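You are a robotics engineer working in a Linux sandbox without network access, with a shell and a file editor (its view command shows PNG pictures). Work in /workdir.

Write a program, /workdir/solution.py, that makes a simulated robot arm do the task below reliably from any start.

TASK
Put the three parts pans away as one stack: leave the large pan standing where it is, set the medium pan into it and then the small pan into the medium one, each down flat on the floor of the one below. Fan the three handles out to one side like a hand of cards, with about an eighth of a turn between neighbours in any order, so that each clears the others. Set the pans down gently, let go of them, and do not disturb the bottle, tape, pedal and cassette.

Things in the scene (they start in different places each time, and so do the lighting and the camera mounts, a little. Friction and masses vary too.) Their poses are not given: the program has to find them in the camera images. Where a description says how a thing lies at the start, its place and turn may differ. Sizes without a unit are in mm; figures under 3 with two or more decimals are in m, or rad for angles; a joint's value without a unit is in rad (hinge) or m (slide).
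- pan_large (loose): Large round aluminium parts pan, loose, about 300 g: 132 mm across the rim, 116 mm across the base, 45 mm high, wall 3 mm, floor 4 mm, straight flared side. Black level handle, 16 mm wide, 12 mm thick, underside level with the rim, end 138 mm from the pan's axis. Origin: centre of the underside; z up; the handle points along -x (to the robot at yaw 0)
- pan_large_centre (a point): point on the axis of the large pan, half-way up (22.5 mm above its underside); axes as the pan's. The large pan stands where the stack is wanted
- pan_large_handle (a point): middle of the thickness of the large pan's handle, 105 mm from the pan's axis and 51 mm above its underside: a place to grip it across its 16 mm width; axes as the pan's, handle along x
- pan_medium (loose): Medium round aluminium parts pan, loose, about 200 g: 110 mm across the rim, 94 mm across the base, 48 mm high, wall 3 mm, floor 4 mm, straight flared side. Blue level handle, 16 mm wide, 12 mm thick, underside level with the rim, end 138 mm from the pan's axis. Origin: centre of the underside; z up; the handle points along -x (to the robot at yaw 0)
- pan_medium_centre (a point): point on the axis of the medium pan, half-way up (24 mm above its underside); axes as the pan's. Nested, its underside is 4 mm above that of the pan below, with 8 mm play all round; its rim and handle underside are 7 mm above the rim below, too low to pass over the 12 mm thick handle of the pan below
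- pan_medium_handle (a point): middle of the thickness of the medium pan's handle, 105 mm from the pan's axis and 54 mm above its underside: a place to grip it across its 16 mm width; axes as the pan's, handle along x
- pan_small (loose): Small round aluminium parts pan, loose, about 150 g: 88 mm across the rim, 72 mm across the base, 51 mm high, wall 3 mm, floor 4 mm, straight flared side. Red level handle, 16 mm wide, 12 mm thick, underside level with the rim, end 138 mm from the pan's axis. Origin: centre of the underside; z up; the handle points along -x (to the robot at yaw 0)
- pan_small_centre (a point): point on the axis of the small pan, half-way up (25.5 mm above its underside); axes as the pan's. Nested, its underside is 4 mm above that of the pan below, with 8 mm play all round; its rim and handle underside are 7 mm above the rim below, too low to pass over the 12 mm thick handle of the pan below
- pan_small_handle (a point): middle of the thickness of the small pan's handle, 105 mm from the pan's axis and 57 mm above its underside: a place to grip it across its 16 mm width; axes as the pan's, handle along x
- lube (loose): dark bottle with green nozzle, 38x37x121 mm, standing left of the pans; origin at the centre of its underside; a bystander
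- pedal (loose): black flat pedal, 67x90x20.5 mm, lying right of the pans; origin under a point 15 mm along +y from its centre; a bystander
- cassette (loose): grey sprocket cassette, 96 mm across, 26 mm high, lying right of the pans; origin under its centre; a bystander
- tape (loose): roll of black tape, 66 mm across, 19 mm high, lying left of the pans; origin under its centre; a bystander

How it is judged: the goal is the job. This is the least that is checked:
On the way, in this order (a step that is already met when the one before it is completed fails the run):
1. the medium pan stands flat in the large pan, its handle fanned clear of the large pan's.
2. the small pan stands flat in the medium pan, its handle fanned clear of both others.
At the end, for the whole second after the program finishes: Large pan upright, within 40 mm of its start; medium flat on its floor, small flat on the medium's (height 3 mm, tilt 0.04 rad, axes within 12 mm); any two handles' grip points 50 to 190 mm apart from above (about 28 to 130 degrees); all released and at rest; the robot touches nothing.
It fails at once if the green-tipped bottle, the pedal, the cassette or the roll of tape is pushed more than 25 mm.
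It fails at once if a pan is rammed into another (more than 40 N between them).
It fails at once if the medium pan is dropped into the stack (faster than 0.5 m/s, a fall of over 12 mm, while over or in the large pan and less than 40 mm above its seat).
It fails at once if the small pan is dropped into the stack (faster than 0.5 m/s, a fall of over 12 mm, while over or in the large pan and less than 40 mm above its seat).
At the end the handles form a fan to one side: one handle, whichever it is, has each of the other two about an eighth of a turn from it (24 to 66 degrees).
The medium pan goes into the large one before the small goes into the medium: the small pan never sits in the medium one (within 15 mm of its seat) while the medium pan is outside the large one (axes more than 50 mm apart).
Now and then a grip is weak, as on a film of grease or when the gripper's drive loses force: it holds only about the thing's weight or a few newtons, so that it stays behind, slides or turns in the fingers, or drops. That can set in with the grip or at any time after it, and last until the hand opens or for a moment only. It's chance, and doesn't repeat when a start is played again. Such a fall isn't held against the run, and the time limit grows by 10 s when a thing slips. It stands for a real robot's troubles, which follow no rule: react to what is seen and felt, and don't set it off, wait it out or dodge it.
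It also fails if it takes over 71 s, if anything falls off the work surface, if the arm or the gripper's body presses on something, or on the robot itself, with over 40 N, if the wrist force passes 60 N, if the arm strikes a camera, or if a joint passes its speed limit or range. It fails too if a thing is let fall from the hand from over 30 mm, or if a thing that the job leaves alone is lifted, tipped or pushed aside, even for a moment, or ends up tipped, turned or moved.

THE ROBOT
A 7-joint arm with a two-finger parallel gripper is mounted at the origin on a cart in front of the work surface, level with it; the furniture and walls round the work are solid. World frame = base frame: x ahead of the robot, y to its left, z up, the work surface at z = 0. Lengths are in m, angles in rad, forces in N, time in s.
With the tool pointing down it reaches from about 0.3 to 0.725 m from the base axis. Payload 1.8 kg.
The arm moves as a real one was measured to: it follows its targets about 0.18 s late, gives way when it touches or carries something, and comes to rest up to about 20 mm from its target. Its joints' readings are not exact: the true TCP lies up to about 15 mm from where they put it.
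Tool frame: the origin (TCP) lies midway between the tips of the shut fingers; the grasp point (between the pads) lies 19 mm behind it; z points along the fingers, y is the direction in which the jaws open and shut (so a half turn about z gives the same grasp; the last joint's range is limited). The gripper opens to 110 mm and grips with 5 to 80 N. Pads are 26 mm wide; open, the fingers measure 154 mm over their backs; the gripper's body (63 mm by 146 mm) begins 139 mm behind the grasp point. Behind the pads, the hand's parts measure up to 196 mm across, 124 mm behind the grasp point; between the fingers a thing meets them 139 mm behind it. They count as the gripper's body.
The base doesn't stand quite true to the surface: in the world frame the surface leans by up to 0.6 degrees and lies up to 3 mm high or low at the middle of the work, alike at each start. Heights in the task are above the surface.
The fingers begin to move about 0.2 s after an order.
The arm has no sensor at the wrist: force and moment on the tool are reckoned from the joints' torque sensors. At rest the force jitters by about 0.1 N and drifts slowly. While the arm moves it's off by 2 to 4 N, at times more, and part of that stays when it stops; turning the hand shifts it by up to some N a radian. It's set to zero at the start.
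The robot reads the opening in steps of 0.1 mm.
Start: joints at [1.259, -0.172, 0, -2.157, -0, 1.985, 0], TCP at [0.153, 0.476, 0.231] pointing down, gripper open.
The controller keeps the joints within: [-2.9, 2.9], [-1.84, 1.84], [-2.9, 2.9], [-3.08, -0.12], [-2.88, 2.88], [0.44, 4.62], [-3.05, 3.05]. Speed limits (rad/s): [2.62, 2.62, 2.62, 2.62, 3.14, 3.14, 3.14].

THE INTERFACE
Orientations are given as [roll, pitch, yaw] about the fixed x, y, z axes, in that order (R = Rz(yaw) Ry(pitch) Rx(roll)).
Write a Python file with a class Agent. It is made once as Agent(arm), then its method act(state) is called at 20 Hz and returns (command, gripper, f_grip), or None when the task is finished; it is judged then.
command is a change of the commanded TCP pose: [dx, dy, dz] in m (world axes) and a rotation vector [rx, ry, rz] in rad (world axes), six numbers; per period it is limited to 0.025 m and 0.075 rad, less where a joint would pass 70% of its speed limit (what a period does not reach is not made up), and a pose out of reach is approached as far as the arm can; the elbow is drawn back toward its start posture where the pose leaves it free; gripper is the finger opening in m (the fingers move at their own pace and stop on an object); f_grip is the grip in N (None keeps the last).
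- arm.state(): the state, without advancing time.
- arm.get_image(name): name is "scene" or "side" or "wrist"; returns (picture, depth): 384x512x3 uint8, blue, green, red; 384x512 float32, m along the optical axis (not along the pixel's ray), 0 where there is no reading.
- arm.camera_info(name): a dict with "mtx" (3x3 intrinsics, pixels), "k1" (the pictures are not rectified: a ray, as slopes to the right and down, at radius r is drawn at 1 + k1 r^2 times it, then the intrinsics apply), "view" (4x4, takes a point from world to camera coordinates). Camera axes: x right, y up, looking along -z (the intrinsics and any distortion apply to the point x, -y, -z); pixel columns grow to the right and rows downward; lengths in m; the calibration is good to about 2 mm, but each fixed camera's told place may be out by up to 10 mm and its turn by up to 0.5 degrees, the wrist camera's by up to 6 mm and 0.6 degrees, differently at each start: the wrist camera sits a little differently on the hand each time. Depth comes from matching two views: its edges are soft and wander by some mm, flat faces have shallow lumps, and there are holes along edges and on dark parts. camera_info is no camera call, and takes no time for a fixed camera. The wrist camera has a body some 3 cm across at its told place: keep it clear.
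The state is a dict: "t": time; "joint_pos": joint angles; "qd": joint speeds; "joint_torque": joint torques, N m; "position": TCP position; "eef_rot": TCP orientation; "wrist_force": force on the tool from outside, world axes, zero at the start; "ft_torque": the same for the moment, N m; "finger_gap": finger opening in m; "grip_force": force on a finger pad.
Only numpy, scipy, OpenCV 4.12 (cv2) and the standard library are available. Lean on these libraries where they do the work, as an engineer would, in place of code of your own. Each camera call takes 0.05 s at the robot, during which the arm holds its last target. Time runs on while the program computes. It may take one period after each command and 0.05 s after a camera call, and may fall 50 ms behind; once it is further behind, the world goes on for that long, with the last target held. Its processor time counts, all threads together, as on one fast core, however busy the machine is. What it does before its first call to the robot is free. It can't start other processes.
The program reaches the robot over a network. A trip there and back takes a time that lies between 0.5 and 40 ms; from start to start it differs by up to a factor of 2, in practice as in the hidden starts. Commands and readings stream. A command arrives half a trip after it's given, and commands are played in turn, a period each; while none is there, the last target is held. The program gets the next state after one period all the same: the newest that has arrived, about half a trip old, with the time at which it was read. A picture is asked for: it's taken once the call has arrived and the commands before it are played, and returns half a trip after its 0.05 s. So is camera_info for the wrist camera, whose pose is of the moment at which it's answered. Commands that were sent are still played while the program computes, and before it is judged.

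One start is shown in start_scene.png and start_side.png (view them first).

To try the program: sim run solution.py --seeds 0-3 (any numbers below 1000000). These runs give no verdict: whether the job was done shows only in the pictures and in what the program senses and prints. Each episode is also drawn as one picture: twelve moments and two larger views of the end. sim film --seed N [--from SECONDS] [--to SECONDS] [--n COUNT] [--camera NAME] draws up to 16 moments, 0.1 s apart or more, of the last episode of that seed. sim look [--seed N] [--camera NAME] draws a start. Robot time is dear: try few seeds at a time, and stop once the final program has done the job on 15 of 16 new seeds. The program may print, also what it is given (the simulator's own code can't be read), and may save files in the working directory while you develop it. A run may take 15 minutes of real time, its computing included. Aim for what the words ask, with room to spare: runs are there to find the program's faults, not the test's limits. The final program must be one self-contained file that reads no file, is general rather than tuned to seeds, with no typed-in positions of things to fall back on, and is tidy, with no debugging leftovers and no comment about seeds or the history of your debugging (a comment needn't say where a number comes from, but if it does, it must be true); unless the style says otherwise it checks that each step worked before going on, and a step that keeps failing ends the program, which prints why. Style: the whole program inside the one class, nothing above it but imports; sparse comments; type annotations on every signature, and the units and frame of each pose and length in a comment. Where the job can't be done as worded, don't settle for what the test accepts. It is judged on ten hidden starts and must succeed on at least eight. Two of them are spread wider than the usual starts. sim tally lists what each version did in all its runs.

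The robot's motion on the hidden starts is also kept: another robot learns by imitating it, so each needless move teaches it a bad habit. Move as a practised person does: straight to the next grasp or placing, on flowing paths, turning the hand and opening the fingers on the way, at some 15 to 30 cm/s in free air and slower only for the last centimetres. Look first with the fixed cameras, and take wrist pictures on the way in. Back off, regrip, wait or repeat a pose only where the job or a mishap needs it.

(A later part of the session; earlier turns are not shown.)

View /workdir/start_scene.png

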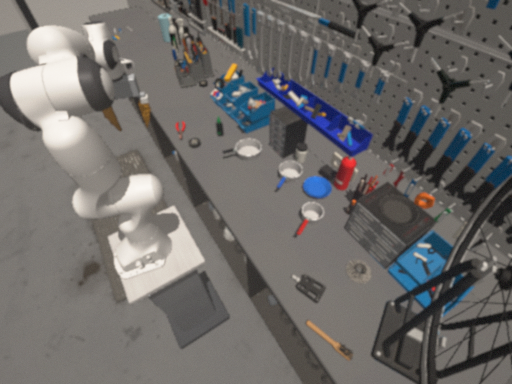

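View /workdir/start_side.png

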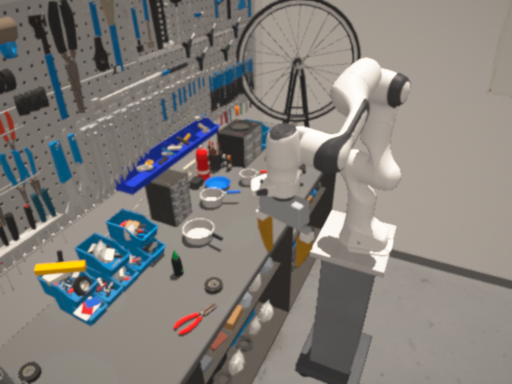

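```bash
cd /workdir && awk 'length>120' solution.py; wc -l solution.py; sim run solution.py --seeds 200-207 2>&1 | tail -120
```

```bash
cd /workdir && sed -n 1,520p solution.py
```

```bash
cd /workdir && sed -n '520,$p' solution.py
```

```text
1028 solution.py
seed 200: ran (20.67 s, 0.19 s of it while the program computed)
  peaks (forces smoothed over 0.04 s; joint_speed as a share of its limit): {'wrist_N': 3.76, 'joint_speed': 0.5}
  printed:
    7.1 s: the medium pan is slipping
    10.9 s: medium pan nested, 6.8 mm off centre, -0.0 mm from its seat, tilt 0.002 rad, handle 43 degrees from the next
    18.7 s: small pan nested, 4.2 mm off centre, -0.1 mm from its seat, tilt 0.002 rad, handle 42 degrees from the next
    19.3 s: done, the large pan 0 mm from its start
seed 201: ran (18.25 s, 0.12 s of it while the program computed)
  peaks (forces smoothed over 0.04 s; joint_speed as a share of its limit): {'wrist_N': 3.37, 'joint_speed': 0.51}
  printed:
    9.7 s: medium pan nested, 5.0 mm off centre, -0.2 mm from its seat, tilt 0.002 rad, handle 43 degrees from the next
    16.3 s: small pan nested, 4.7 mm off centre, -0.1 mm from its seat, tilt 0.004 rad, handle 42 degrees from the next
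    16.9 s: done, the large pan 4 mm from its start
seed 202: ran (16.42 s, 0.13 s of it while the program computed)
  peaks (forces smoothed over 0.04 s; joint_speed as a share of its limit): {'wrist_N': 4.39, 'joint_speed': 0.28}
  printed:
    8.8 s: medium pan nested, 4.8 mm off centre, -0.0 mm from its seat, tilt 0.006 rad, handle 44 degrees from the next
    14.5 s: small pan nested, 2.8 mm off centre, -0.2 mm from its seat, tilt 0.007 rad, handle 43 degrees from the next
    15.1 s: done, the large pan 3 mm from its start
seed 203: ran (17.32 s, 0.14 s of it while the program computed)
  peaks (forces smoothed over 0.04 s; joint_speed as a share of its limit): {'wrist_N': 4.55, 'joint_speed': 0.34}
  printed:
    8.8 s: medium pan nested, 2.9 mm off centre, -0.1 mm from its seat, tilt 0.002 rad, handle 44 degrees from the next
    15.4 s: small pan nested, 3.7 mm off centre, -0.2 mm from its seat, tilt 0.006 rad, handle 44 degrees from the next
    16.0 s: done, the large pan 2 mm from its start
seed 204: ran (20.49 s, 0.28 s of it while the program computed)
  peaks (forces smoothed over 0.04 s; joint_speed as a share of its limit): {'wrist_N': 6.42, 'joint_speed': 0.4}
  printed:
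    4.9 s: the medium pan is slipping
    8.6 s: medium pan nested, 3.2 mm off centre, -0.1 mm from its seat, tilt 0.002 rad, handle 47 degrees from the next
    12.5 s: the small pan is slipping
    13.1 s: the small pan has to be gripped anew
    18.6 s: small pan nested, 5.1 mm off centre, -0.0 mm from its seat, tilt 0.009 rad, handle 46 degrees from the next
    19.2 s: done, the large pan 8 mm from its start
seed 205: ran (16.78 s, 0.12 s of it while the program computed)
  peaks (forces smoothed over 0.04 s; joint_speed as a share of its limit): {'wrist_N': 5.29, 'joint_speed': 0.34}
  printed:
    7.5 s: medium pan nested, 2.8 mm off centre, -0.2 mm from its seat, tilt 0.002 rad, handle 47 degrees from the next
    14.9 s: small pan nested, 6.7 mm off centre, +0.1 mm from its seat, tilt 0.004 rad, handle 44 degrees from the next
    15.5 s: done, the large pan 4 mm from its start
seed 206: ran (18.61 s, 0.13 s of it while the program computed)
  peaks (forces smoothed over 0.04 s; joint_speed as a share of its limit): {'wrist_N': 4.11, 'joint_speed': 0.54}
  printed:
    8.2 s: medium pan nested, 3.4 mm off centre, -0.1 mm from its seat, tilt 0.002 rad, handle 46 degrees from the next
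    16.7 s: small pan nested, 6.4 mm off centre, -0.0 mm from its seat, tilt 0.005 rad, handle 43 degrees from the next
    17.3 s: done, the large pan 4 mm from its start
seed 207: ran (15.78 s, 0.12 s of it while the program computed)
  peaks (forces smoothed over 0.04 s; joint_speed as a share of its limit): {'wrist_N': 5.12, 'joint_speed': 0.34}
  printed:
    7.7 s: medium pan nested, 5.2 mm off centre, +0.0 mm from its seat, tilt 0.002 rad, handle 47 degrees from the next
    13.9 s: small pan nested, 3.3 mm off centre, +0.0 mm from its seat, tilt 0.002 rad, handle 46 degrees from the next
    14.5 s: done, the large pan 1 mm from its start
seed 200 drawn, picture: /workdir/pics/film_59_200.png
seed 201 drawn, picture: /workdir/pics/film_59_201.png
seed 202 drawn, picture: /workdir/pics/film_59_202.png
seed 203 drawn, picture: /workdir/pics/film_59_203.png
seed 204 drawn, picture: /workdir/pics/film_59_204.png
seed 205 drawn, picture: /workdir/pics/film_59_205.png
seed 206 drawn, picture: /workdir/pics/film_59_206.png
seed 207 drawn, picture: /workdir/pics/film_59_207.png
8 run
```

```text
from collections import deque
from types import SimpleNamespace
from typing import Any, Generator, Optional

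import cv2
import numpy as np
from scipy.optimize import least_squares
from scipy.spatial import cKDTree
from scipy.spatial.transform import Rotation


class Agent:
    """Nests the medium and the small pan in the large one, handles fanned.

    Lengths are in m, angles in rad, times in s, forces in N. A "pose" is a 4x4 matrix and a
    "place" is [x, y, z, roll, pitch, yaw]; both are in the world frame unless said otherwise.
    Pan frame: origin under the centre, z up, handle along -x. Hand frame: the tool frame
    turned half about its x axis, so that z is up and x points at the held pan.
    The job is a generator that yields once per control period.
    """

    # rim radius, base radius, height (m, pan frame)
    PANS = {"large": (0.066, 0.058, 0.045), "medium": (0.055, 0.047, 0.048), "small": (0.044, 0.036, 0.051)}
    BELOW = {"medium": "large", "small": "medium"}
    SEAT = {"large": 0.0, "medium": 0.004, "small": 0.008}  # m above the surface, once stacked
    FLOOR, WALL, HANDLE_THICKNESS, HANDLE_END = 0.004, 0.003, 0.012, 0.138  # m, pan frame
    NECK = 0.015  # m of bare metal between the rim and the painted part of a handle
    GRIP_RADIUS, OUTER_GRIP_RADIUS = 0.092, 0.115  # m from the pan's axis, along the handle
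    GRIP_DEPTH = 0.02  # m, fingertips below the middle of the handle
    TIP_CORNER = np.array([0.0115, 0.0, 0.0])  # m, hand frame: between the tips' camera-side corners
    APPROACH = 0.075  # m along the hand's z, where the descent onto a handle begins
    CARRY = 0.085  # m, a carried pan's underside above the surface
    SLOW_ZONE, CREEP_LENGTH = 0.009, 0.022  # m: slow from this high over the seat, for at most this far
    SHORTFALL = 0.0045  # m that the arm falls back toward its base while it descends
    SEARCH = 0.19  # m, TCP above the surface when looking for a lost pan
    OPEN, NARROW, EMPTY = 0.046, 0.032, 0.007  # m of finger gap: round a handle; in a tight spot; nothing held
    GRIP, LIGHT_GRIP = 70.0, 5.0  # N
    SPEED, CREEP, TURN = 0.27, 0.025, 1.15  # m/s, m/s, rad/s
    FAN = np.pi / 4  # rad between neighbouring handles
    PERIOD = 0.05  # s
    # How the arm follows its targets outward, sideways, up and in the three turns:
    # delay (s), natural frequency (rad/s), damping ratio
    RESPONSE = np.array([[0.17, 10.0, 0.7], [0.115, 9.7, 0.63], [0.185, 10.0, 0.55]] + 3 * [[0.08, 11.0, 0.95]])
    AGES = np.arange(0, 1.0, 0.025)  # s
    DRIFT_LIMIT = np.array([0.03, 0.03, 0.03, 0.08, 0.08, 0.15])  # m, rad
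    MISHAPS = 6  # put right before giving up

    def __init__(self, arm: Any) -> None:
        self.arm = arm
        self.outlines = {name: self.outline(name) for name in self.PANS}
        self.pans: dict[str, np.ndarray] = {}  # poses, world frame
        self.seen: set[str] = set()  # pans that the wrist camera has located
        self.clutter = np.zeros((0, 3))  # m, world frame: points on everything else that stands up
        self.home = np.zeros(2)  # m, world xy of the large pan at the start
        self.table = 0.0  # m, world z of the surface under the hand
        self.undisturbed = True  # no mishap near the large pan so far

        self.lens: dict = {}
        self.mount = np.eye(4)  # pose of the wrist camera, hand frame
        self.wrist_rays = np.zeros((0, 0, 3))  # m, camera frame

        self.opening, self.force = 0.11, self.GRIP  # m, N
        self.grip_radius = self.GRIP_RADIUS  # m
        self.in_hand = np.eye(4)  # pose of the held pan, hand frame
        self.picked_from = np.zeros(3)  # m, world frame
        self.fan_side = ("large", 1.0)

        self.state: dict = {}
        self.origin = np.zeros(6)  # place of the hand before the strokes
        self.strokes: list[tuple] = []
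        self.clock, self.pace = 0.0, self.PERIOD  # s
        self.drift = np.zeros(6)  # place of the hand less where its targets should have put it
        self.touching = False
        self.targets: deque = deque(maxlen=24)  # (time, commanded place)
        delay, frequency, damping = self.RESPONSE.T
        phase = np.maximum(self.AGES[:, None] - delay, 0) * frequency
        impulse = np.exp(-damping * phase) * np.sin(np.sqrt(1 - damping ** 2) * phase)
        self.memory = impulse / impulse.sum(axis=0)  # weight of each past target in the arm's place
        self.job = self.stack_pans()

    def act(self, state: dict) -> Optional[tuple[np.ndarray, float, float]]:
        self.state = state
        if not self.targets:
            self.origin = self.hand_place(state)
            self.targets.append((state["t"], self.origin.copy()))
        try:
            next(self.job)
        except StopIteration:
            return None
        except RuntimeError as reason:
            self.report(f"giving up: {reason}")
            return None
        return self.servo(), self.opening, self.force

    # ---- The job ----

    def stack_pans(self) -> Generator:
        self.survey()
        self.calibrate_wrist_camera()
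        pending, mishaps = ["medium", "small"], 0
        while pending:
            name = pending[0]
            trouble = (yield from self.pick(name)) or (yield from self.nest(name))
            if trouble:
                self.report(f"the {name} pan {trouble}")
                mishaps += 1
                if mishaps > self.MISHAPS:
                    raise RuntimeError(f"the {name} pan is not nested after {mishaps} mishaps")
                yield from self.search(name)
                if name == "small" and self.seating("small")[0] > 0.1 and self.seat_fault("medium"):
                    pending.insert(0, "medium")
                    continue
                if self.seat_fault(name):
                    continue
                if self.goal()[2] < self.table + 0.1:
                    self.withdraw()
            offset, tilt, height, gap = self.seating(pending.pop(0))
            self.report(f"{name} pan nested, {offset * 1e3:.1f} mm off centre, {height * 1e3:+.1f} mm from its seat, "
                        f"tilt {tilt:.3f} rad, handle {np.degrees(gap):.0f} degrees from the next")
        for _ in range(2):
            if self.stack_shift() > 0.028:
                yield from self.slide_stack_back()
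        yield from self.finish_strokes(-0.25)
        if abs(self.seating("medium")[3] - self.FAN) > 0.3:
            raise RuntimeError("the medium pan's handle was knocked out of the fan under the small pan")
        self.report(f"done, the large pan {self.stack_shift() * 1e3:.0f} mm from its start")

    def report(self, text: str) -> None:
        print(f"{self.state['t']:.1f} s: {text}")

    def pick(self, name: str) -> Generator[None, None, Optional[str]]:
        """Reaches for the pan's handle and grips it; returns what went wrong, if anything."""
        self.choose_grip(name)
        self.picked_from = self.pans[name][:3, 3].copy()
        move = self.grasp_place(name) - self.goal()
        if np.linalg.norm(move[:3]) < 0.025 and np.abs(move[3:]).max() < 0.3:
            if np.linalg.norm(move[:3]) > 0.008 or np.abs(move[3:]).max() > 0.08:
                self.stroke(move, 0.55)
        elif not (yield from self.approach(name)):
            return "is not where it was expected"
        return (yield from self.grip(name))

    def grip(self, name: str) -> Generator[None, None, Optional[str]]:
        """Ends the descent and closes the fingers; returns what went wrong, if anything."""
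        free = self.state["wrist_force"][2]
        close = np.array([0.007, 0.007, 0.004])  # m, world axes
        while self.time_left() > 0 or (self.time_left() > -1.0 and (np.abs(self.lag()[:3]) > close).any()):
            if self.state["wrist_force"][2] - free > 8.0:
                self.halt(0.3)
                self.withdraw()
                return "has something in the way of the fingers"
            yield
        self.opening, self.force = 0.0, self.GRIP
        deadline = self.clock + 0.65
        while self.clock < deadline and self.state["grip_force"] < 0.8 * self.GRIP:
            self.touching = self.state["grip_force"] > 1.0
            yield
        self.touching = False
        if self.grip_fails() or self.state["finger_gap"] > 0.022:
            yield from self.release()
            return "is not firmly in the fingers"
        self.in_hand = np.linalg.inv(self.pose(self.hand_place(self.state))) @ self.pans[name]
        self.in_hand[1, 3] = 0.0
        self.picked_from = self.pans[name][:3, 3].copy()
        return None

    def approach(self, name: str) -> Generator[None, None, bool]:
        """Swings over the handle and starts down onto it, once the wrist camera has found the pan."""
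        overlap = 0.0 if name in self.seen else 0.45  # s; after a mishap the pan may lie awkwardly
        self.travel(self.grasp_place(name, self.APPROACH))
        for share in (0.25, 0.4, 0.55):
            while self.time_left() > -0.3 and (self.distance_left() > 0.13 or self.share_in_picture(name) < share):
                yield
            if (yield from self.aim(name, self.APPROACH)):
                break
        else:
            return False
        yield from self.finish_strokes(overlap)
        self.stroke(self.grasp_place(name) - self.goal(), 0.95)
        yield from self.wait(0.35)
        if (yield from self.aim(name, 0.0)):
            return True
        self.halt()
        return False

    def aim(self, name: str, standoff: float) -> Generator[None, None, bool]:
        """Takes a wrist picture in passing and bends the path to standoff m above the grasp."""
        view = yield from self.look()
        found = self.locate(name, view, None if name in self.seen else 0.0)
        if found:
            self.stroke(self.grasp_place(name, standoff) - self.goal(), 0.45)
        return found

    def nest(self, name: str) -> Generator[None, None, Optional[str]]:
        """Puts the held pan into the stack and checks it; returns what went wrong, if anything."""
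        self.fan_side = self.choose_fan(name)
        for _ in range(2):
            trouble = (yield from self.carry(name)) or (yield from self.lower(name))
            if not trouble:
                self.pans[name] = self.pose(self.hand_place(self.state)) @ self.in_hand
                return (yield from self.let_go_and_check(name))
            self.report(f"the {name} pan {trouble}")
            self.undisturbed &= self.distance_left() > 0.25
            self.touching = False
            self.halt(0.15)
            if not (yield from self.find_in_hand(name)):
                break
            tipped = self.angle_between(self.in_hand, np.eye(4))
            if tipped > 0.5 or self.grip_fails() or (tipped > 0.2 and self.underside(name) < 0.01):
                break
        yield from self.put_down(name)
        return "has to be gripped anew"

    def carry(self, name: str) -> Generator[None, None, Optional[str]]:
        """Lifts the pan and brings it over the stack; returns what went wrong, if anything."""
        height = self.CARRY - self.SEAT[name]
        self.travel(self.seat_place(name, height), name)
        first, end = self.clock + 0.5, self.clock + self.time_left()
        looks = end - np.r_[0.0, 0.33, 0.55, np.arange(0.8, 6, 0.4)]
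        looks = [*looks[looks > first + 0.2], first]
        slack = 0.16  # rad; a pan sags a little between the pads as it is lifted
        free = self.state["wrist_force"][2]
        while looks and not ("large" in self.seen and self.time_left() < 0.38):
            if self.grip_fails():
                return "is slipping"
            if self.state["wrist_force"][2] - free > 12.0:
                return "met resistance on the way"
            if self.clock >= looks[-1]:
                looks.pop()
                if not (yield from self.watch(name, height, slack)):
                    return "is slipping"
                slack = 0.05
            yield
        return None

    def lower(self, name: str) -> Generator[None, None, Optional[str]]:
        """Lowers the pan until the floor below takes its weight; returns what went wrong, if anything."""
        height = self.SLOW_ZONE
        seat = self.seat_place(name, height)
        self.stroke(seat - self.goal(), 1.0, bow=self.SHORTFALL * seat[:2] / np.linalg.norm(seat[:2]))
        looks = [self.clock + 0.92, self.clock + 0.6]
        creep_at = self.clock + 0.75
        forces = deque([self.state["wrist_force"][2]], maxlen=8)
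        while True:
            if self.grip_fails():
                return None if self.touching else "is slipping"
            if looks and self.clock >= looks[-1]:
                looks.pop()
                if not (yield from self.watch(name, height, 0.05)):
                    return "tipped on the way down"
            if height > 0 and self.clock >= creep_at:
                height -= self.CREEP_LENGTH
                creep = np.array([0, 0, -self.CREEP_LENGTH, 0, 0, 0])
                self.stroke(creep, self.CREEP_LENGTH / self.CREEP + 0.2, ramp=0.2)
            above = self.hand_place(self.state)[2] - self.seat_place(name, 0.0)[2]
            push = self.state["wrist_force"][2] - np.median(forces)
            self.touching = above < 0.002
            if above > 0.02 or (push < 2.0 and not self.touching):
                forces.append(self.state["wrist_force"][2])
            if above <= 0.005 and (push > 2.5 or above < -0.003 or self.time_left() <= 0):
                return None
            if push > 7.0 or self.time_left() < -0.5:
                return "met resistance above its seat"
            yield

    def grip_fails(self) -> bool:
        return self.state["finger_gap"] < self.EMPTY or self.state["grip_force"] < 0.5 * self.GRIP

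    def watch(self, name: str, height: float, slack: float) -> Generator[None, None, bool]:
        """Checks that the held pan has tipped by less than slack; bends the path to height m above its seat."""
        view = yield from self.look()
        expected = view.hand @ self.in_hand
        pose = self.fit(name, view, expected[None])
        if pose is None or self.angle_between(pose, expected) > slack:
            return False
        self.in_hand = np.linalg.inv(view.hand) @ pose
        self.pans[name] = pose
        if self.distance_left() < 0.2:
            yield
            self.track_stack(name, view)
            if self.undisturbed and name == "medium":
                self.home = self.pans["large"][:2, 3].copy()
        self.stroke(self.seat_place(name, height) - self.goal(), 0.45)
        return True

    def let_go_and_check(self, top: str) -> Generator[None, None, Optional[str]]:
        """Lets go, and looks at the stack as the hand leaves; returns what is wrong with it, if anything."""
        yield from self.release()
        self.withdraw()
        yield from self.wait(0.2)
        view = yield from self.look()
        if not self.locate(top, view):
            return "is not to be seen in the stack"
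        yield
        self.locate_stack(top, view)
        return self.seat_fault(top)

    def withdraw(self) -> None:
        self.stroke(np.r_[self.APPROACH * self.pose(self.goal())[:3, 2], 0, 0, 0], 0.7)

    def release(self) -> Generator:
        """Stops pressing down and opens the fingers."""
        self.halt()
        self.origin[2] = max(self.origin[2], self.hand_place(self.state)[2] - 0.003)
        self.opening = self.OPEN
        deadline = self.clock + 1.5
        while self.state["finger_gap"] < 0.02:
            if self.clock > deadline:
                raise RuntimeError("the fingers do not open")
            yield
        self.touching = False

    # ---- Mishaps ----

    def find_in_hand(self, name: str) -> Generator[None, None, bool]:
        """Measures a pan that may have turned or slid between the pads."""
        yield from self.wait(0.15)
        if self.state["finger_gap"] < self.EMPTY:
            return False
        view = yield from self.look()
        pad = np.array([0, 0, self.GRIP_DEPTH])  # m, hand frame
        grip = self.pose(np.array([self.grip_radius, 0, -self.PANS[name][2] - self.HANDLE_THICKNESS / 2, 0, 0, 0]))
        swings = [np.r_[pad + [x, 0, z], 0, pitch, 0] for pitch in np.arange(-0.5, 1.6, 0.04)
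                  for x in np.arange(-0.01, 0.041, 0.005) for z in np.arange(-0.018, 0.007, 0.006)]
        pose = self.fit(name, view, view.hand @ self.pose(np.array(swings)) @ grip)
        if pose is None:
            return False
        self.pans[name], self.in_hand = pose, np.linalg.inv(view.hand) @ pose
        self.track_stack(name, view)
        return True

    def underside(self, name: str) -> float:
        """Height (m) of the pan's lowest point above the surface."""
        return float(self.apply(self.pans[name], self.outlines[name].floor)[:, 2].min() - self.table)

    def put_down(self, name: str) -> Generator:
        """Lowers a badly held pan, letting it pivot flat between the pads, and lets go."""
        pan = self.pans[name] = self.pose(self.hand_place(self.state)) @ self.in_hand
        standing = self.angle_between(pan, np.eye(4)) < 0.1 and self.underside(name) < 0.005
        if self.state["finger_gap"] > self.EMPTY and not standing:
            yaw = self.goal()[5]
            ahead = np.array([np.cos(yaw), np.sin(yaw), 0])
            edge = self.PANS[name][1] * np.sign(pan[:2, 0] @ pan[:2, 2])  # m along the pan's x: lands first
            pivoted = (pan[:3, 3] + edge * (pan[:3, 0] - ahead))[:2]  # m, world xy of the axis once flat
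            spot = self.resting_spot(name, pivoted)
            pads = self.apply(np.linalg.inv(self.in_hand), np.array([0, 0, self.GRIP_DEPTH]))  # m, pan frame
            tips = spot + pads[0] * ahead + [0, 0, self.PANS[name][2] - self.GRIP_DEPTH]
            aside = np.r_[spot[:2] - pivoted, 0, 0, 0, 0]
            lead = np.linalg.norm(aside) / 0.1  # s
            self.stroke(aside, 0.4 + lead)
            move = np.r_[tips, 0, 0, yaw] - self.goal()
            # The hand goes round the grounded edge in an arc; a straight line would jam the pan on it.
            arc = -0.03 * min(self.angle_between(pan, np.eye(4)), 1.0) ** 2 * ahead[:2]  # m, world xy
            self.stroke(move, 0.45 + np.linalg.norm(move[:3]) / 0.08, lead, 0.4, arc)
            free = self.state["wrist_force"][2]
            while self.time_left() > -0.2 and self.state["finger_gap"] > self.EMPTY:
                push = self.state["wrist_force"][2] - free
                self.touching = push > 2.5
                if self.touching:
                    self.force = self.LIGHT_GRIP
                if push > 14.0:
                    break
                yield
        yield from self.release()

    def resting_spot(self, name: str, spot: np.ndarray) -> np.ndarray:
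        """A world point (m) near xy spot where the pan can stand: in a wider pan, on a narrower, or clear of both."""
        own = self.PANS[name][0]
        rest = np.r_[spot, self.table]
        for other, (radius, _, height) in self.PANS.items():
            under = self.pans[other][:3, 3]
            away = rest[:2] - under[:2]
            distance = np.linalg.norm(away)
            if other == name or distance > radius + own + 0.01:
                continue
            if radius > own and distance < 0.045:
                rest = under + [0, 0, self.FLOOR]
            elif distance < radius - 0.01 and radius < own:
                rest = under + [0, 0, height]
            else:
                rest[:2] = under[:2] + away / distance * (radius + own + 0.01)
        return rest

    def search(self, name: str) -> Generator:
        """Finds a pan again after a mishap, in whatever attitude it lies, and the stack if it is near."""
        yield from self.finish_strokes()
        for source in ("here", "above", "scene", "side"):
            if source in ("scene", "side"):
                score, pose = self.detect(source)[0][name]
                if score < 0.15:
                    continue
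                self.pans[name] = pose
            if source != "here":
                yield from self.rise_above(name)
            pose, view = yield from self.find_at_rest(name)
            if pose is not None:
                break
        else:
            raise RuntimeError(f"the {name} pan is lost from sight")
        if self.angle_between(pose, np.eye(4)) > 1.1:
            raise RuntimeError(f"the {name} pan has fallen over and cannot be gripped from above")
        self.pans[name] = pose
        self.seen.add(name)
        has_moved = np.linalg.norm(pose[:3, 3] - self.picked_from) > 0.015
        if has_moved and np.linalg.norm(pose[:2, 3] - self.pans["large"][:2, 3]) < 0.2:
            self.undisturbed = False
            self.seen.discard("large")
            self.locate_stack(name, view)
            if "large" not in self.seen:
                yield from self.rise_above("large")
                self.locate_stack(name, (yield from self.look()))

    def find_at_rest(self, name: str) -> Generator[None, None, tuple[Optional[np.ndarray], SimpleNamespace]]:
        """The pan's pose, once two wrist pictures in a row agree on it, and the last view."""
        pose = None
        for count in range(8):
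            earlier = pose
            view = yield from self.look()
            pose = self.fit(name, view, self.guesses_from_handle(name, view), starts=4)
            if pose is None and count >= 2:
                break
            if pose is not None and earlier is not None:
                if np.linalg.norm((pose - earlier)[:3, 3]) < 0.003 and self.angle_between(pose, earlier) < 0.02:
                    break
            yield
        return pose, view

    def rise_above(self, name: str) -> Generator:
        yaw = self.goal()[5]
        spot = self.pans[name][:2, 3] - 0.02 * np.array([np.cos(yaw), np.sin(yaw)])  # m, world frame
        self.travel(np.r_[spot * min(1, 0.66 / np.linalg.norm(spot)), self.table + self.SEARCH, 0, 0, yaw])
        yield from self.finish_strokes(-0.1)

    def stack_shift(self) -> float:
        """Level distance (m) of the large pan from where it started."""
        return float(np.linalg.norm(self.pans["large"][:2, 3] - self.home))

    def slide_stack_back(self) -> Generator:
        """Draws a stack that was shoved in a mishap back to its place, by the large pan's handle."""
        self.choose_grip("large")
        yield from self.finish_strokes(0.2)
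        self.travel(self.grasp_place("large", self.APPROACH + 0.01))
        yield from self.finish_strokes(0.2)
        self.stroke(self.grasp_place("large") - self.goal(), 1.2)
        trouble = yield from self.grip("large")
        if not trouble:
            start = self.hand_place(self.state)
            self.touching = True
            self.stroke(np.r_[self.home - self.pans["large"][:2, 3], 0, 0, 0, 0], 1.0)
            yield from self.finish_strokes(-0.3)
            for pose in self.pans.values():
                pose[:2, 3] += (self.hand_place(self.state) - start)[:2]
            trouble = yield from self.let_go_and_check("small")
        if trouble:
            raise RuntimeError(f"in sliding the stack back, a pan {trouble}")

    # ---- Where to go ----

    def choose_grip(self, name: str) -> None:
        """Where another pan is close to the handle, opens less and grips further out if that is freer."""
        others = np.vstack([self.silhouette(other) for other in self.PANS if other != name])
        others = others[np.linalg.norm(others - self.pans[name][:2, 3], axis=1) > self.GRIP_RADIUS - 0.015]
        spots = np.array([[-radius, 0, self.PANS[name][2]] for radius in (self.GRIP_RADIUS, self.OUTER_GRIP_RADIUS)])
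        inner, outer = cKDTree(others).query(self.apply(self.pans[name], spots)[:, :2])[0]
        tight = inner < 0.048
        self.grip_radius = self.OUTER_GRIP_RADIUS if tight and outer > inner else self.GRIP_RADIUS
        self.opening = self.NARROW if tight else self.OPEN

    def silhouette(self, name: str) -> np.ndarray:
        """World xy points (m) round the pan's rim and along its handle."""
        return self.apply(self.pans[name], np.vstack([self.outlines[name].rim, self.outlines[name].handle]))[:, :2]

    def grasp_place(self, name: str, standoff: float = 0.0) -> np.ndarray:
        """Place of the hand on the pan's handle, drawn back standoff m along the hand's z."""
        pan = self.place(self.pans[name])
        grip = np.array([-self.grip_radius, 0, self.PANS[name][2] + self.HANDLE_THICKNESS / 2])  # m, pan frame
        point = self.apply(self.pans[name], grip)
        bearing = np.arctan2(point[1], point[0])
        turn = np.r_[np.clip(pan[3:5], [-0.6, -0.4], [0.6, 0.5]), bearing + self.wrap(pan[5] - bearing)]
        tip = point + (standoff - self.GRIP_DEPTH) * Rotation.from_euler("xyz", turn).apply([0, 0, 1])
        tip[2] = max(tip[2], self.table + 0.005 + np.abs(np.sin(turn[:2])) @ [self.OPEN / 2, 0.013])
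        return np.r_[tip, turn]

    def seat_place(self, name: str, height: float) -> np.ndarray:
        """Place of the hand that holds the pan height m above its seat, handle fanned."""
        below = self.pans[self.BELOW[name]]
        neighbour, side = self.fan_side
        yaw = self.place(self.pans[neighbour])[5] + side * self.FAN
        seat = below @ self.pose(np.array([0, 0, self.FLOOR + height, 0, 0, yaw - self.place(below)[5]]))
        hand = self.place(seat @ np.linalg.inv(self.in_hand))
        bearing = np.arctan2(hand[1], hand[0])
        hand[5] = bearing + self.wrap(hand[5] - bearing)
        return hand

    def choose_fan(self, name: str) -> tuple[str, float]:
        """Tells which handle this pan's goes beside, and on which side (+1 or -1 about z)."""
        large, medium, small = (self.place(self.pans[pan])[5] for pan in self.PANS)
        if name == "small":
            side = np.sign(self.wrap(medium - large))
            by_medium = self.fan_cost(medium + side * self.FAN, small, False)
            by_large = self.fan_cost(large - side * self.FAN, small, False)
            return ("medium", side) if by_medium < by_large else ("large", -side)
        costs = {side: self.fan_cost(large + side * self.FAN, medium, True)
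                 + min(self.fan_cost(large + step * side * self.FAN, small, False) for step in (-1, 2))
                 for side in (-1.0, 1.0)}
        return "large", min(costs, key=costs.get)

    def fan_cost(self, yaw: float, yaw_now: float, first: bool) -> float:
        """Weighs a pan's yaw in the stack by the turn it takes, the reach and the room round the hand."""
        centre = self.pans["large"][:2, 3]  # m, world frame
        handle = centre - np.outer([self.GRIP_RADIUS, self.HANDLE_END], [np.cos(yaw), np.sin(yaw)])
        reach = np.linalg.norm(handle[0])
        cramped = max(0.0, reach - 0.69) + max(0.0, 0.34 - reach)
        cramped += max(0.0, 0.065 - self.clearance(handle, 0.03).min())
        cramped += max(0.0, 0.125 - self.clearance(handle[:1], 0.15).min())
        blind = 0.0
        if first:
            # Carried straight ahead, a pan hides the stack from the wrist camera.
            course = centre - self.pans["medium"][:2, 3]
            blind = max(0.0, np.cos(yaw - np.arctan2(course[1], course[0]))) ** 2
```

```text
            blind = max(0.0, np.cos(yaw - np.arctan2(course[1], course[0]))) ** 2
            cramped += max(0.0, 0.06 - cKDTree(self.silhouette("small")).query(handle)[0].min())
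        sideways = self.wrap(yaw - np.arctan2(centre[1], centre[0]))
        return 0.5 * abs(self.wrap(yaw - yaw_now)) + 0.5 * sideways ** 2 + blind + 150 * cramped

    def clearance(self, points: np.ndarray, height: float) -> np.ndarray:
        """Level distance (m) from world xy points to bystanders and clutter over height m tall."""
        tall = self.clutter[self.clutter[:, 2] > height, :2]
        return cKDTree(tall, balanced_tree=False).query(points)[0] if len(tall) else np.ones(points.shape[:-1])

    def seating(self, name: str) -> tuple[float, float, float, float]:
        """Offset from the pan below (m), tilt (rad), height over the seat (m), turn to the next handle (rad)."""
        pan, below = self.pans[name], self.pans[self.BELOW[name]]
        offset = (np.linalg.inv(below) @ pan)[:3, 3]  # m, frame of the pan below
        gap = min(abs(self.wrap(self.place(pan)[5] - self.place(self.pans[other])[5]))
                  for other in ("large", self.BELOW[name]))
        return float(np.linalg.norm(offset[:2])), self.angle_between(pan, below), float(offset[2] - self.FLOOR), gap

    def seat_fault(self, name: str) -> Optional[str]:
        offset, tilt, height, gap = self.seating(name)
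        if offset > 0.011 or tilt > 0.035 or abs(height) > 0.003:
            return "is not flat on its seat"
        if abs(gap - self.FAN) > 0.16:
            return "has its handle out of the fan"
        return None

    # ---- Motion: the path is a sum of smooth strokes that overlap in time ----

    def stroke(self, move: np.ndarray, duration: float, delay: float = 0.0, ramp: Optional[float] = None,
               bow: Optional[np.ndarray] = None) -> None:
        """Adds a change of place; bow (m, world xy) is how far its middle swings aside."""
        bulge = np.zeros(6) if bow is None else np.r_[bow, 0, 0, 0, 0]
        self.strokes.append((self.clock + delay, duration, ramp or duration / 2, move, bulge))

    def travel(self, end: np.ndarray, held: Optional[str] = None) -> None:
        """Starts a move to a place: up and level first if need be, and round anything tall."""
        start = self.goal()
        move = end - start
        delay = 0.0
        if move[2] > 0.02 or (held and self.underside(held) < self.CARRY - 0.015):
            rise = move * [0, 0, 1, 1, 1, 0]
            duration = max(0.7, 2 * rise[2] / self.SPEED, 2 * np.abs(rise[3:]).max() / self.TURN)
            self.stroke(rise, duration)
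            start, move = start + rise, move - rise
            delay = duration - (0.4 if np.abs(rise[3:]).max() < 0.15 else 0.1)
        share = np.linspace(0, 1, 15)[:, None]
        length = np.linalg.norm(move[:3])
        bows = np.outer(np.arange(-0.12, 0.121, 0.01), [-move[1], move[0]]) / max(length, 0.2)
        line = start + share * move
        tips = line[:, :2] + bows[:, None] * np.sin(np.pi * share)
        if held:
            body = tips + self.grip_radius * np.c_[np.cos(line[:, 5]), np.sin(line[:, 5])]
            room = self.clearance(body, self.CARRY - 0.02) - self.PANS[held][0] - 0.035
        else:
            room = self.clearance(tips, min(start[2], end[2]) - 0.03) - 0.07
        room = np.minimum(room, np.linalg.norm(tips, axis=-1) - 0.33)
        bow = bows[np.argmin(np.linalg.norm(bows, axis=1) + np.maximum(-room, 0).sum(axis=1))]
        cruise = max(np.hypot(length, 2.5 * np.linalg.norm(bow)) / self.SPEED, np.abs(move[3:]).max() / self.TURN, 0.2)
        self.stroke(move, cruise + 0.55, delay, 0.55, bow)

    def reference(self, time: float) -> np.ndarray:
        """The planned place of the hand at a time on the path's clock."""
        place = self.origin.copy()
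        for start, duration, ramp, move, bulge in self.strokes:
            since = np.clip(time - start, 0, duration) - np.array([0, duration - ramp])
            phase = np.clip(since / ramp, 0, 1)
            run = ramp * (phase ** 3 - phase ** 4 / 2) + np.maximum(since - ramp, 0)
            share = (run[0] - run[1]) / (duration - ramp)
            place += share * move + np.sin(np.pi * share) * bulge
        return place

    def goal(self) -> np.ndarray:
        """The place (m, rad, world frame) where the path ends."""
        return self.origin + sum(stroke[3] for stroke in self.strokes)

    def lag(self) -> np.ndarray:
        """The change of place (m, rad, world frame) still to come."""
        return self.goal() - self.hand_place(self.state)

    def distance_left(self) -> float:
        """Level distance (m) from the hand to the end of the path."""
        return float(np.linalg.norm(self.lag()[:2]))

    def time_left(self) -> float:
        """Seconds until the path ends, not counting small corrections; negative afterwards."""
        ends = [start + duration for start, duration, _, move, _ in self.strokes
                if duration > 0.5 or np.abs(move[:3]).max() > 0.012]
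        return max(ends, default=-np.inf) - self.clock

    def halt(self, back: float = 0.0) -> None:
        """Ends the path where it was back s ago."""
        self.origin, self.strokes = self.reference(self.clock - back), []

    def wait(self, duration: float) -> Generator:
        end = self.clock + duration - 1e-6
        while self.clock < end:
            yield

    def finish_strokes(self, early: float = 0.0) -> Generator:
        while self.time_left() > early + 1e-6:
            yield

    def servo(self) -> np.ndarray:
        """The next command: the path, plus what the arm has lately fallen short of its targets."""
        times, targets = (np.array(column) for column in zip(*self.targets))
        if not self.touching:
            past = np.array([np.interp(self.state["t"] - self.AGES, times, axis) for axis in targets.T]).T
            place = self.hand_place(self.state)
            axes = np.eye(6)
            axes[:2, :2] = np.array([[place[0], -place[1]], [place[1], place[0]]]) / np.hypot(*place[:2])
            past = past @ axes
            error = place @ axes - (self.memory * past).sum(axis=0)
            # The model is least exact along an axis that moves fast, so less is learnt there.
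            speed = np.ptp(past[4:16], axis=0) / 0.3 / [0.08, 0.08, 0.08, 0.4, 0.4, 0.4]
            speed[0] = np.hypot(speed[0], speed[2] / 2)
            self.drift += axes @ (0.22 / (1 + speed ** 2) * (error - self.drift @ axes))
            self.drift = np.clip(self.drift, -self.DRIFT_LIMIT, self.DRIFT_LIMIT)
        self.clock += self.pace
        self.pace = self.PERIOD
        step = self.reference(self.clock) - self.drift - targets[-1]
        step /= max(1.0, np.linalg.norm(step[:3]) / 0.0245, np.linalg.norm(step[3:]) / 0.07)
        target = targets[-1] + step
        self.targets.append((self.state["t"], target))
        turn = Rotation.from_euler("xyz", target[3:]) * Rotation.from_euler("xyz", targets[-1, 3:]).inv()
        return np.r_[step[:3], turn.as_rotvec()]

    # ---- Fixed cameras ----

    def survey(self) -> None:
        """Finds the pans roughly, and everything else that stands on the surface."""
        found, points = self.detect("scene")
        if min(score for score, _ in found.values()) < 0.35:
            other = self.detect("side")[0]
            found = {name: max(found[name], other[name], key=lambda match: match[0]) for name in found}
        out = np.linalg.norm(points[:, :2], axis=1)
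        keep = (points[:, 2] > 0.03) & (points[:, 2] < 0.3) & (out > 0.3) & (out < 0.9)
        keep &= np.linalg.norm(points[:, :2] - self.origin[:2], axis=1) > 0.16
        points = points[keep]
        for name, (score, pose) in found.items():
            if score < 0.15:
                raise RuntimeError(f"the fixed cameras do not show the {name} pan")
            self.pans[name] = pose
            points = points[(cKDTree(self.silhouette(name)).query(points[:, :2])[0] > 0.035) | (points[:, 2] > 0.075)]
        self.clutter = np.unique(points.round(2), axis=0)
        self.home = self.pans["large"][:2, 3].copy()

    def detect(self, camera: str) -> tuple[dict[str, tuple[float, np.ndarray]], np.ndarray]:
        """Matches rim and handle of each standing pan: scores and poses, and the world points seen."""
        image, depth = self.arm.get_image(camera)
        info = self.arm.camera_info(camera)
        eye = np.linalg.inv(info["view"])
        points = self.apply(eye, self.rays(info, depth.shape) * depth[..., None])
        bench = (depth > 0) & (np.abs(points[..., 2]) < 0.04) & (points[..., 0] > 0.3)
        bench &= np.linalg.norm(points[..., :2], axis=-1) < 0.8
        plane = self.fit_plane(points[bench][::5])
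        # Scaling each ray so that the surface comes to z = 0 takes out the camera's depth bias.
        scale = eye[2, 3] / (eye[2, 3] - points[..., :2] @ plane[:2] - plane[2])
        points = eye[:3, 3] + (points - eye[:3, 3]) * scale[..., None]
        height = np.where(depth > 0, points[..., 2], -1).astype(np.float32)
        height = np.where(depth > 0, height, cv2.dilate(height, np.ones((3, 3), np.uint8)))
        raised = np.clip((height - 0.015) / 0.018, 0, 1)
        blue, green, red = cv2.split(image.astype(np.float32))
        value = np.maximum(np.maximum(blue, green), red) + 1
        saturation = 1 - (np.minimum(np.minimum(blue, green), red) + 1) / value
        shade = value / np.median(value[bench])
        low = raised * (height < 0.08)
        metal = low * (saturation < 0.25) * np.clip((shade - 0.7) / 0.4, 0, 1)
        paint = {"large": (0.95 - shade) / 0.3 * (saturation < 0.4),
                 "medium": (blue - red) / value / 0.35, "small": (red - blue) / value / 0.35}

        cell = 0.003  # m, of a top view at rim height
        xs, ys = np.mgrid[0.2:0.85:cell, -0.65:0.65:cell]
        rim_map, handle_map = (self.project(np.dstack([xs, ys, np.full_like(xs, z)]), info["view"], info)[0]
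                               for z in (0.048, 0.057))
        metal, raised = self.sample(metal, rim_map), self.sample(raised, rim_map)
        radii = np.hypot(*np.mgrid[-30:31, -30:31]) * cell
        yaws = np.radians(np.arange(-180, 180, 2))
        found = {}
        for name, (radius, _, _) in self.PANS.items():
            ring = ((radii >= radius - 0.005) & (radii < radius)).astype(np.float32)
            beside = ((radii >= radius + 0.01) & (radii < radius + 0.018)).astype(np.float32)
            inside = (radii < radius / 2).astype(np.float32)
            rims = cv2.filter2D(metal, -1, ring / ring.sum())
            rims -= cv2.filter2D(raised, -1, beside / beside.sum() + inside / inside.sum()) / 2
            colour = self.sample(low * np.clip(paint[name], 0, 1), handle_map)
            along = np.linspace(radius + self.NECK, 0.13, 12) / cell
            spokes = -np.dstack([np.outer(np.sin(yaws), along), np.outer(np.cos(yaws), along)])
            matches = []
            for _ in range(5):
                row, column = np.unravel_index(rims.argmax(), rims.shape)
                handles = self.sample(colour, spokes + [column, row])
                handles = np.mean([np.roll(handles.mean(axis=1), shift) for shift in range(-2, 3)], axis=0)
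                x, y = xs[row, column], ys[row, column]
                matches.append((float(rims[row, column] * handles.max()),
                                self.pose(np.array([x, y, 0, 0, 0, yaws[handles.argmax()]]))))
                cv2.circle(rims, (int(column), int(row)), int(0.06 / cell), -1.0, -1)
            found[name] = max(matches, key=lambda match: match[0])
        return found, points[depth > 0]

    # ---- Wrist camera ----

    def calibrate_wrist_camera(self) -> None:
        """Fixes the camera's pose in the hand frame by the two fingertips in its picture."""
        image, depth = self.arm.get_image("wrist")
        self.lens = self.arm.camera_info("wrist")
        state = self.arm.state()
        self.mount = np.linalg.inv(self.lens["view"] @ self.pose(self.hand_place(state)))
        rays = self.rays(self.lens, depth.shape)
        self.wrist_rays = np.ascontiguousarray(rays[::2, ::2])
        _, labels, stats, _ = cv2.connectedComponentsWithStats(self.colours(image)["fingers"].astype(np.uint8))
        fingers = 1 + np.argsort(stats[1:, cv2.CC_STAT_AREA])[-2:]
        if len(fingers) < 2:
            return
        tips = []
        for finger, inner in zip(sorted(fingers, key=lambda label: stats[label, cv2.CC_STAT_LEFT]), (np.max, np.min)):
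            top = stats[finger, cv2.CC_STAT_TOP]
            column = inner(np.nonzero(labels[top:top + 6] == finger)[1])
            tips.append(self.mount[:3, :3] @ rays[top, column])
        span = np.array([0, state["finger_gap"], 0])  # m, hand frame
        left, right = np.linalg.lstsq(np.c_[tips[0], -tips[1]], span, rcond=None)[0]
        position = self.TIP_CORNER - (left * tips[0] + right * tips[1]) / 2
        if np.linalg.norm(position - self.mount[:3, 3]) < 0.015:
            self.mount[:3, 3] = position

    def look(self) -> Generator[None, None, SimpleNamespace]:
        """Takes a wrist picture on the move; longer steps round the call make up for its hold."""
        self.pace = 1.6 * self.PERIOD
        yield
        before = self.state
        image, depth = self.arm.get_image("wrist")
        self.state = after = self.arm.state()
        self.targets.append((after["t"] - self.PERIOD, self.targets[-1][1]))
        self.pace = 1.6 * self.PERIOD
        return self.make_view(image, depth, before, after)

    def make_view(self, image: np.ndarray, depth: np.ndarray, before: dict, after: dict) -> SimpleNamespace:
        """World points of a wrist picture at half size, with the poses of hand, camera and surface."""
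        start, end = self.hand_place(before), self.hand_place(after)
        share = np.clip((after["t"] - self.PERIOD - before["t"]) / max(after["t"] - before["t"], 1e-3), 0, 1)
        hand = self.pose(start + share * (end - start))
        eye = hand @ self.mount
        filled = np.where(depth > 0, depth, np.float32(9))
        kernel = np.ones((3, 3), np.uint8)
        steady = (depth > 0) & (cv2.dilate(depth, kernel) - cv2.erode(filled, kernel) < 0.012)
        colours = self.colours(np.ascontiguousarray(image[::2, ::2]))
        valid = steady[::2, ::2] & ~colours["fingers"]
        points = self.apply(eye, self.wrist_rays * depth[::2, ::2, None])
        bench = points[valid & (np.abs(points[..., 2] - self.table) < 0.025)][::15]
        plane = self.fit_plane(bench) if len(bench) > 200 else np.array([0, 0, self.table])
        if np.abs(plane[:2]).max() > 0.05:
            plane = np.array([0, 0, self.table])
        self.table = float(plane @ np.r_[hand[:2, 3], 1])
        return SimpleNamespace(hand=hand, eye=eye, points=points, valid=valid, colours=colours, plane=plane,
                               nearest=cv2.erode(filled, np.ones((5, 5), np.uint8)))

    def without(self, name: str, view: SimpleNamespace) -> SimpleNamespace:
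        """The view less the points that lie on a pan whose pose is known."""
        local = self.apply(np.linalg.inv(self.pans[name]), view.points)
        radius, base, height = self.PANS[name]
        wall = base + (radius - base) * local[..., 2] / height  # m from the axis
        own = (np.hypot(local[..., 0], local[..., 1]) < wall + 0.003) & (local[..., 2] > 0)
        return SimpleNamespace(**{**vars(view), "valid": view.valid & ~own})

    def share_in_picture(self, name: str) -> float:
        """How much of the pan's rim the wrist camera should have in its picture now."""
        eye = self.pose(self.hand_place(self.state)) @ self.mount
        pixels, _ = self.project(self.apply(self.pans[name], self.outlines[name].rim), np.linalg.inv(eye), self.lens)
        return float(((pixels > 0) & (pixels < 2 * np.array(self.wrist_rays.shape[1::-1]))).all(axis=1).mean())

    def locate(self, name: str, view: SimpleNamespace, stands_at: Optional[float] = None) -> bool:
        """Updates a pan's pose from a view; stands_at pins it level, that many m above the surface."""
        guess = self.pans[name]
        if stands_at is not None:
            guess = self.level_pose(view, guess[:2, 3], self.place(guess)[5], stands_at)
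        reach = 0.012 if name in self.seen else 0.042 if self.undisturbed else 0.075  # m
        shifts = np.mgrid[-reach:reach + 1e-6:0.003, -reach:reach + 1e-6:0.003].reshape(2, -1).T
        guesses = np.repeat(guess[None], len(shifts), axis=0)
        guesses[:, :2, 3] += shifts[np.argsort(np.linalg.norm(shifts, axis=1))]
        pose = self.fit(name, view, guesses, stands_at is not None)
        if pose is None:
            return False
        if not self.seen:
            # The fixed camera's error, and the arm's, are much the same for all that it found.
            error = pose[:3, 3] - self.pans[name][:3, 3]
            self.clutter[:, :2] += error[:2]
            self.home += error[:2]
            for other in self.pans.values():
                other[:3, 3] += error
        self.pans[name] = pose
        self.seen.add(name)
        return True

    def track_stack(self, top: str, view: SimpleNamespace) -> None:
        """Follows the pans that are stacked before this one by their outermost rim."""
        view = self.without(top, view)
        medium_in_large = np.linalg.inv(self.pans["large"]) @ self.pans["medium"]
        if top == "small":
            view = self.without("medium", view)
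        if not self.locate("large", view, self.SEAT["large"]) and "large" not in self.seen:
            self.locate_by_handle("large", view)
        if top == "small":
            self.pans["medium"] = self.pans["large"] @ medium_in_large

    def locate_by_handle(self, name: str, view: SimpleNamespace) -> None:
        """Places a pan that stands on the surface by its handle, if all of the painted part shows."""
        radius, _, height = self.PANS[name]
        points = view.points[view.valid & view.colours[name]]
        up = points[:, 2] - points[:, :2] @ view.plane[:2] - view.plane[2]
        x, y, _ = self.apply(np.linalg.inv(self.pans[name]), points).T
        patch = points[(np.abs(up - height - 0.01) < 0.005) & (np.abs(y) < 0.035) & (x < -0.05) & (x > -0.17), :2]
        if len(patch) < 100:
            return
        centre = patch.mean(axis=0)
        axes = np.linalg.eigh(np.cov(patch.T))[1]
        inward = axes[:, 1] * np.sign(axes[:, 1] @ self.pans[name][:2, 0])
        tip, root = np.percentile((patch - centre) @ inward, [0.5, 99.5])
        width = np.ptp(np.percentile((patch - centre) @ axes[:, 0], [1, 99]))
        if root - tip > self.HANDLE_END - radius - self.NECK - 0.008 and 0.009 < width < 0.018:
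            axis = centre + (tip - 0.002 + self.HANDLE_END) * inward
            self.pans[name] = self.level_pose(view, axis, np.arctan2(inward[1], inward[0]), 0.0)
            self.seen.add(name)

    def level_pose(self, view: SimpleNamespace, spot: np.ndarray, yaw: float, height: float) -> np.ndarray:
        """The pose at world xy spot that is parallel to the surface and height m above it."""
        level = np.r_[spot, view.plane @ np.r_[spot, 1] + height, view.plane[1], -view.plane[0], 0]
        return self.pose(level) @ self.pose(np.array([0, 0, 0, 0, 0, yaw]))

    def locate_stack(self, top: str, view: SimpleNamespace) -> None:
        """Updates each pan that is stacked before this one."""
        self.track_stack(top, view)
        if top == "small":
            self.locate("medium", self.without(top, view), self.SEAT["medium"])

    def guesses_from_handle(self, name: str, view: SimpleNamespace) -> np.ndarray:
        """Poses of the pan rolled every way about each patch that looks like its handle."""
        radius, _, height = self.PANS[name]
        mask = (view.colours[name] & view.valid).astype(np.uint8)
        count, labels = cv2.connectedComponents(cv2.morphologyEx(mask, cv2.MORPH_CLOSE, np.ones((3, 3), np.uint8)))
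        middle = (radius + self.NECK + self.HANDLE_END) / 2  # m from the axis to the painted part's middle
        turns = self.pose(np.array([[shift, 0, 0, roll, 0, 0] for shift in np.arange(-0.015, 0.016, 0.005)
                                    for roll in np.arange(-np.pi, np.pi, 0.07)]))
        to_pan = self.pose(np.array([middle, 0, -height - self.HANDLE_THICKNESS / 2, 0, 0, 0]))
        guesses = [self.pans[name][None]]
        for label in range(1, count):
            patch = view.points[(labels == label) & view.valid]
            if len(patch) < 40:
                continue
            centre = patch.mean(axis=0)
            spread, axes = np.linalg.eigh(np.cov(patch.T))
            if not (0.008 ** 2 < spread[2] < 0.03 ** 2 and spread[1] < 0.008 ** 2):
                continue
            sight = (centre - view.eye[:3, 3]) / np.linalg.norm(centre - view.eye[:3, 3])
            for x, y, z in (axes[:, 2], -axes[:, 2]):
                along = np.r_[centre + 0.005 * sight, 0, -np.arcsin(z), np.arctan2(y, x)]
                guesses.append(self.pose(along) @ turns @ to_pan)
        return np.concatenate(guesses)

    def fit(self, name: str, view: SimpleNamespace, guesses: np.ndarray, standing: bool = False,
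            starts: int = 1) -> Optional[np.ndarray]:
        """Refines the best of the guessed poses on the depth points; None if the view disagrees."""
        agree, against = self.support(name, view, guesses)
        best, best_score = None, 0.0
        for index in np.argsort(against - agree, kind="stable")[:starts]:
            pose = self.refine(name, view, guesses[index], standing)
            (agreed,), (refuted,) = self.support(name, view, pose[None])
            if agreed > (0.12 if standing else 0.3) and refuted < 0.15 * agreed and agreed - refuted > best_score:
                best, best_score = pose, agreed - refuted
        return None if best is None else self.align_handle(name, view, best)

    def support(self, name: str, view: SimpleNamespace, poses: np.ndarray) -> tuple[np.ndarray, np.ndarray]:
        """Per pose, how much of the rim the depth confirms, and how much of rim and floor it rules out."""
        outline = self.outlines[name]
        probes = np.vstack([outline.rim, outline.floor[::4] / 2])  # m, pan frame
        probes = probes @ poses[:, :3, :3].transpose(0, 2, 1) + poses[:, None, :3, 3]
        pixels, depth = self.project(probes, np.linalg.inv(view.eye), self.lens)
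        size = np.array(view.nearest.shape[::-1])
        inside = ((pixels >= 0) & (pixels <= size - 1)).all(axis=-1)
        pixels = np.clip(pixels, 0, size - 1).round().astype(int)
        gap = view.nearest[pixels[..., 1], pixels[..., 0]] - depth
        inside &= gap < 5
        confirmed = (inside & (np.abs(gap) < 0.005))[:, :len(outline.rim)]
        refuted = (inside & (gap > 0.008)) | (probes[..., 2] < self.table - 0.02)
        return confirmed.mean(axis=1), refuted.sum(axis=1) / len(outline.rim)

    def refine(self, name: str, view: SimpleNamespace, guess: np.ndarray, standing: bool) -> np.ndarray:
        """Least-squares fit of the pan's floor, wall and rim to the points near them."""
        radius, base, height = self.PANS[name]
        to_pan = np.linalg.inv(guess)
        points, eye = self.apply(to_pan, view.points[view.valid]), self.apply(to_pan, view.eye[:3, 3])
        out = np.hypot(points[:, 0], points[:, 1])
        margin = 0.004 if standing else 0.008  # m
        near = (points[:, 2] < height + margin) & (points[:, 2] > np.where(out < base - 0.008, -0.008, 0.012))
        points = points[near & (out < radius + margin + 0.001)]
        if len(points) < 40:
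            return guess
        points = points[::1 + len(points) // 900]
        flare = (radius - base) / height
        outward = points[:, :2] / np.maximum(np.hypot(points[:, 0], points[:, 1]), 1e-6)[:, None]
        outer_face = ((eye - points)[:, :2] * outward).sum(axis=1) > flare * (eye - points)[:, 2]
        foot = np.where(outer_face, base, base - self.WALL)

        def change(values: np.ndarray) -> np.ndarray:
            return self.pose(np.r_[values, np.zeros(6 - len(values))])

        def misfit(values: np.ndarray) -> np.ndarray:
            pose = change(values)
            x, y, z = ((points - pose[:3, 3]) @ pose[:3, :3]).T
            out = np.hypot(x, y)
            floor = np.hypot(z - self.FLOOR, np.maximum(out - base + self.WALL, 0))
            wall = np.hypot(out - foot - flare * z, np.maximum(z - height, 0))
            rim = np.hypot(z - height, np.maximum(np.abs(out - radius + 0.001) - 0.002, 0))
            return np.minimum(np.minimum(floor, wall), rim)

        values = np.zeros(2 if standing else 5)
        for scale in (margin / 2, 0.001):
            values = least_squares(misfit, values, loss="cauchy", f_scale=scale, max_nfev=7,
                                   x_scale=np.array([1, 1, 1, 20, 20])[:len(values)] * 0.005).x
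        return guess @ change(values)

    def align_handle(self, name: str, view: SimpleNamespace, pose: np.ndarray) -> np.ndarray:
        """Turns the pose about its axis onto the handle, if that is in sight."""
        radius, _, height = self.PANS[name]
        x, y, z = self.apply(np.linalg.inv(pose), view.points[view.valid & view.colours[name]]).T
        out, turn = np.hypot(x, y), np.arctan2(-y, -x)
        handle = (out > radius + 0.022) & (out < self.HANDLE_END) & (np.abs(turn) < 0.45)
        handle &= np.abs(z - height - 0.01) < 0.006
        if handle.sum() < 60:
            return pose
        return pose @ self.pose(np.array([0, 0, 0, 0, 0, np.median(turn[handle])]))

    # ---- Geometry ----

    def outline(self, name: str) -> SimpleNamespace:
        """Points (m, pan frame) round the rim, round the base and along the handle."""
        radius, base, height = self.PANS[name]
        angles = np.linspace(0, 2 * np.pi, 48, endpoint=False)
        circle = np.c_[np.cos(angles), np.sin(angles), np.zeros(48)]
        return SimpleNamespace(rim=(radius - 0.001) * circle + [0, 0, height], floor=base * circle,
                               handle=np.linspace([-radius, 0, height], [-self.HANDLE_END, 0, height], 9))

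    @staticmethod
    def sample(layer: np.ndarray, pixels: np.ndarray) -> np.ndarray:
        return cv2.remap(layer.astype(np.float32), pixels.astype(np.float32), None, cv2.INTER_LINEAR)

    @staticmethod
    def colours(image: np.ndarray) -> dict[str, np.ndarray]:
        """Masks of the orange fingers and of each pan's handle colour."""
        hue, saturation, value = cv2.split(cv2.cvtColor(image, cv2.COLOR_BGR2HSV))
        vivid = (saturation > 130) & (value > 35)
        return {"fingers": vivid & (hue > 10) & (hue < 28), "large": ~vivid & (value < 90),
                "medium": vivid & (hue > 100) & (hue < 125), "small": vivid & ((hue < 8) | (hue > 172))}

    @staticmethod
    def fit_plane(points: np.ndarray) -> np.ndarray:
        """[a, b, c] of the surface z = a x + b y + c that most of the world points lie on."""
        terms = np.c_[points[:, :2], np.ones(len(points))]
        plane = np.array([0, 0, np.median(points[:, 2])])
        for tolerance in (0.012, 0.006, 0.003, 0.002):
            errors = np.abs(terms @ plane - points[:, 2])
            close = errors <= max(tolerance, np.median(errors))
            plane = np.linalg.lstsq(terms[close], points[close, 2], rcond=None)[0]
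        return plane

    @staticmethod
    def rays(info: dict, shape: tuple[int, int]) -> np.ndarray:
        """Per pixel, the point at 1 m depth in the camera frame."""
        right, down = cv2.initInverseRectificationMap(
            info["mtx"], np.array([info["k1"], 0, 0, 0]), np.eye(3), np.eye(3), shape[::-1], cv2.CV_32FC1)
        return np.dstack([right, -down, -np.ones(shape)])

    @classmethod
    def project(cls, points: np.ndarray, to_camera: np.ndarray, info: dict) -> tuple[np.ndarray, np.ndarray]:
        """Pixels and depths (m) of world points."""
        local = cls.apply(to_camera, points)
        depth = np.maximum(-local[..., 2], 1e-3)
        right, down = local[..., 0] / depth, -local[..., 1] / depth
        stretch = 1 + info["k1"] * (right ** 2 + down ** 2)
        (fx, _, cx), (_, fy, cy), _ = info["mtx"]
        return np.stack([fx * right * stretch + cx, fy * down * stretch + cy], -1), depth

    def hand_place(self, state: dict) -> np.ndarray:
        """The measured place of the hand frame, its yaw unwrapped by the first and last joints."""
        roll, pitch, yaw = state["eef_rot"]
        rough = state["joint_pos"][0] + state["joint_pos"][2] - state["joint_pos"][6]
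        return np.r_[state["position"], self.wrap(roll - np.pi), pitch, rough + self.wrap(yaw - rough)]

    @staticmethod
    def pose(place: np.ndarray) -> np.ndarray:
        matrix = np.zeros(place.shape[:-1] + (4, 4))
        matrix[..., :3, :3] = Rotation.from_euler("xyz", place[..., 3:]).as_matrix()
        matrix[..., :3, 3], matrix[..., 3, 3] = place[..., :3], 1
        return matrix

    @staticmethod
    def place(pose: np.ndarray) -> np.ndarray:
        return np.r_[pose[:3, 3], Rotation.from_matrix(pose[:3, :3]).as_euler("xyz")]

    @staticmethod
    def apply(pose: np.ndarray, points: np.ndarray) -> np.ndarray:
        return (points.reshape(-1, 3) @ pose[:3, :3].T + pose[:3, 3]).reshape(points.shape)

    @staticmethod
    def angle_between(first: np.ndarray, second: np.ndarray) -> float:
        """Angle between the z axes of two poses."""
        return float(np.arccos(np.clip(first[:3, 2] @ second[:3, 2], -1, 1)))

    @staticmethod
    def wrap(angle: Any) -> Any:
        return (angle + np.pi) % (2 * np.pi) - np.pi
```

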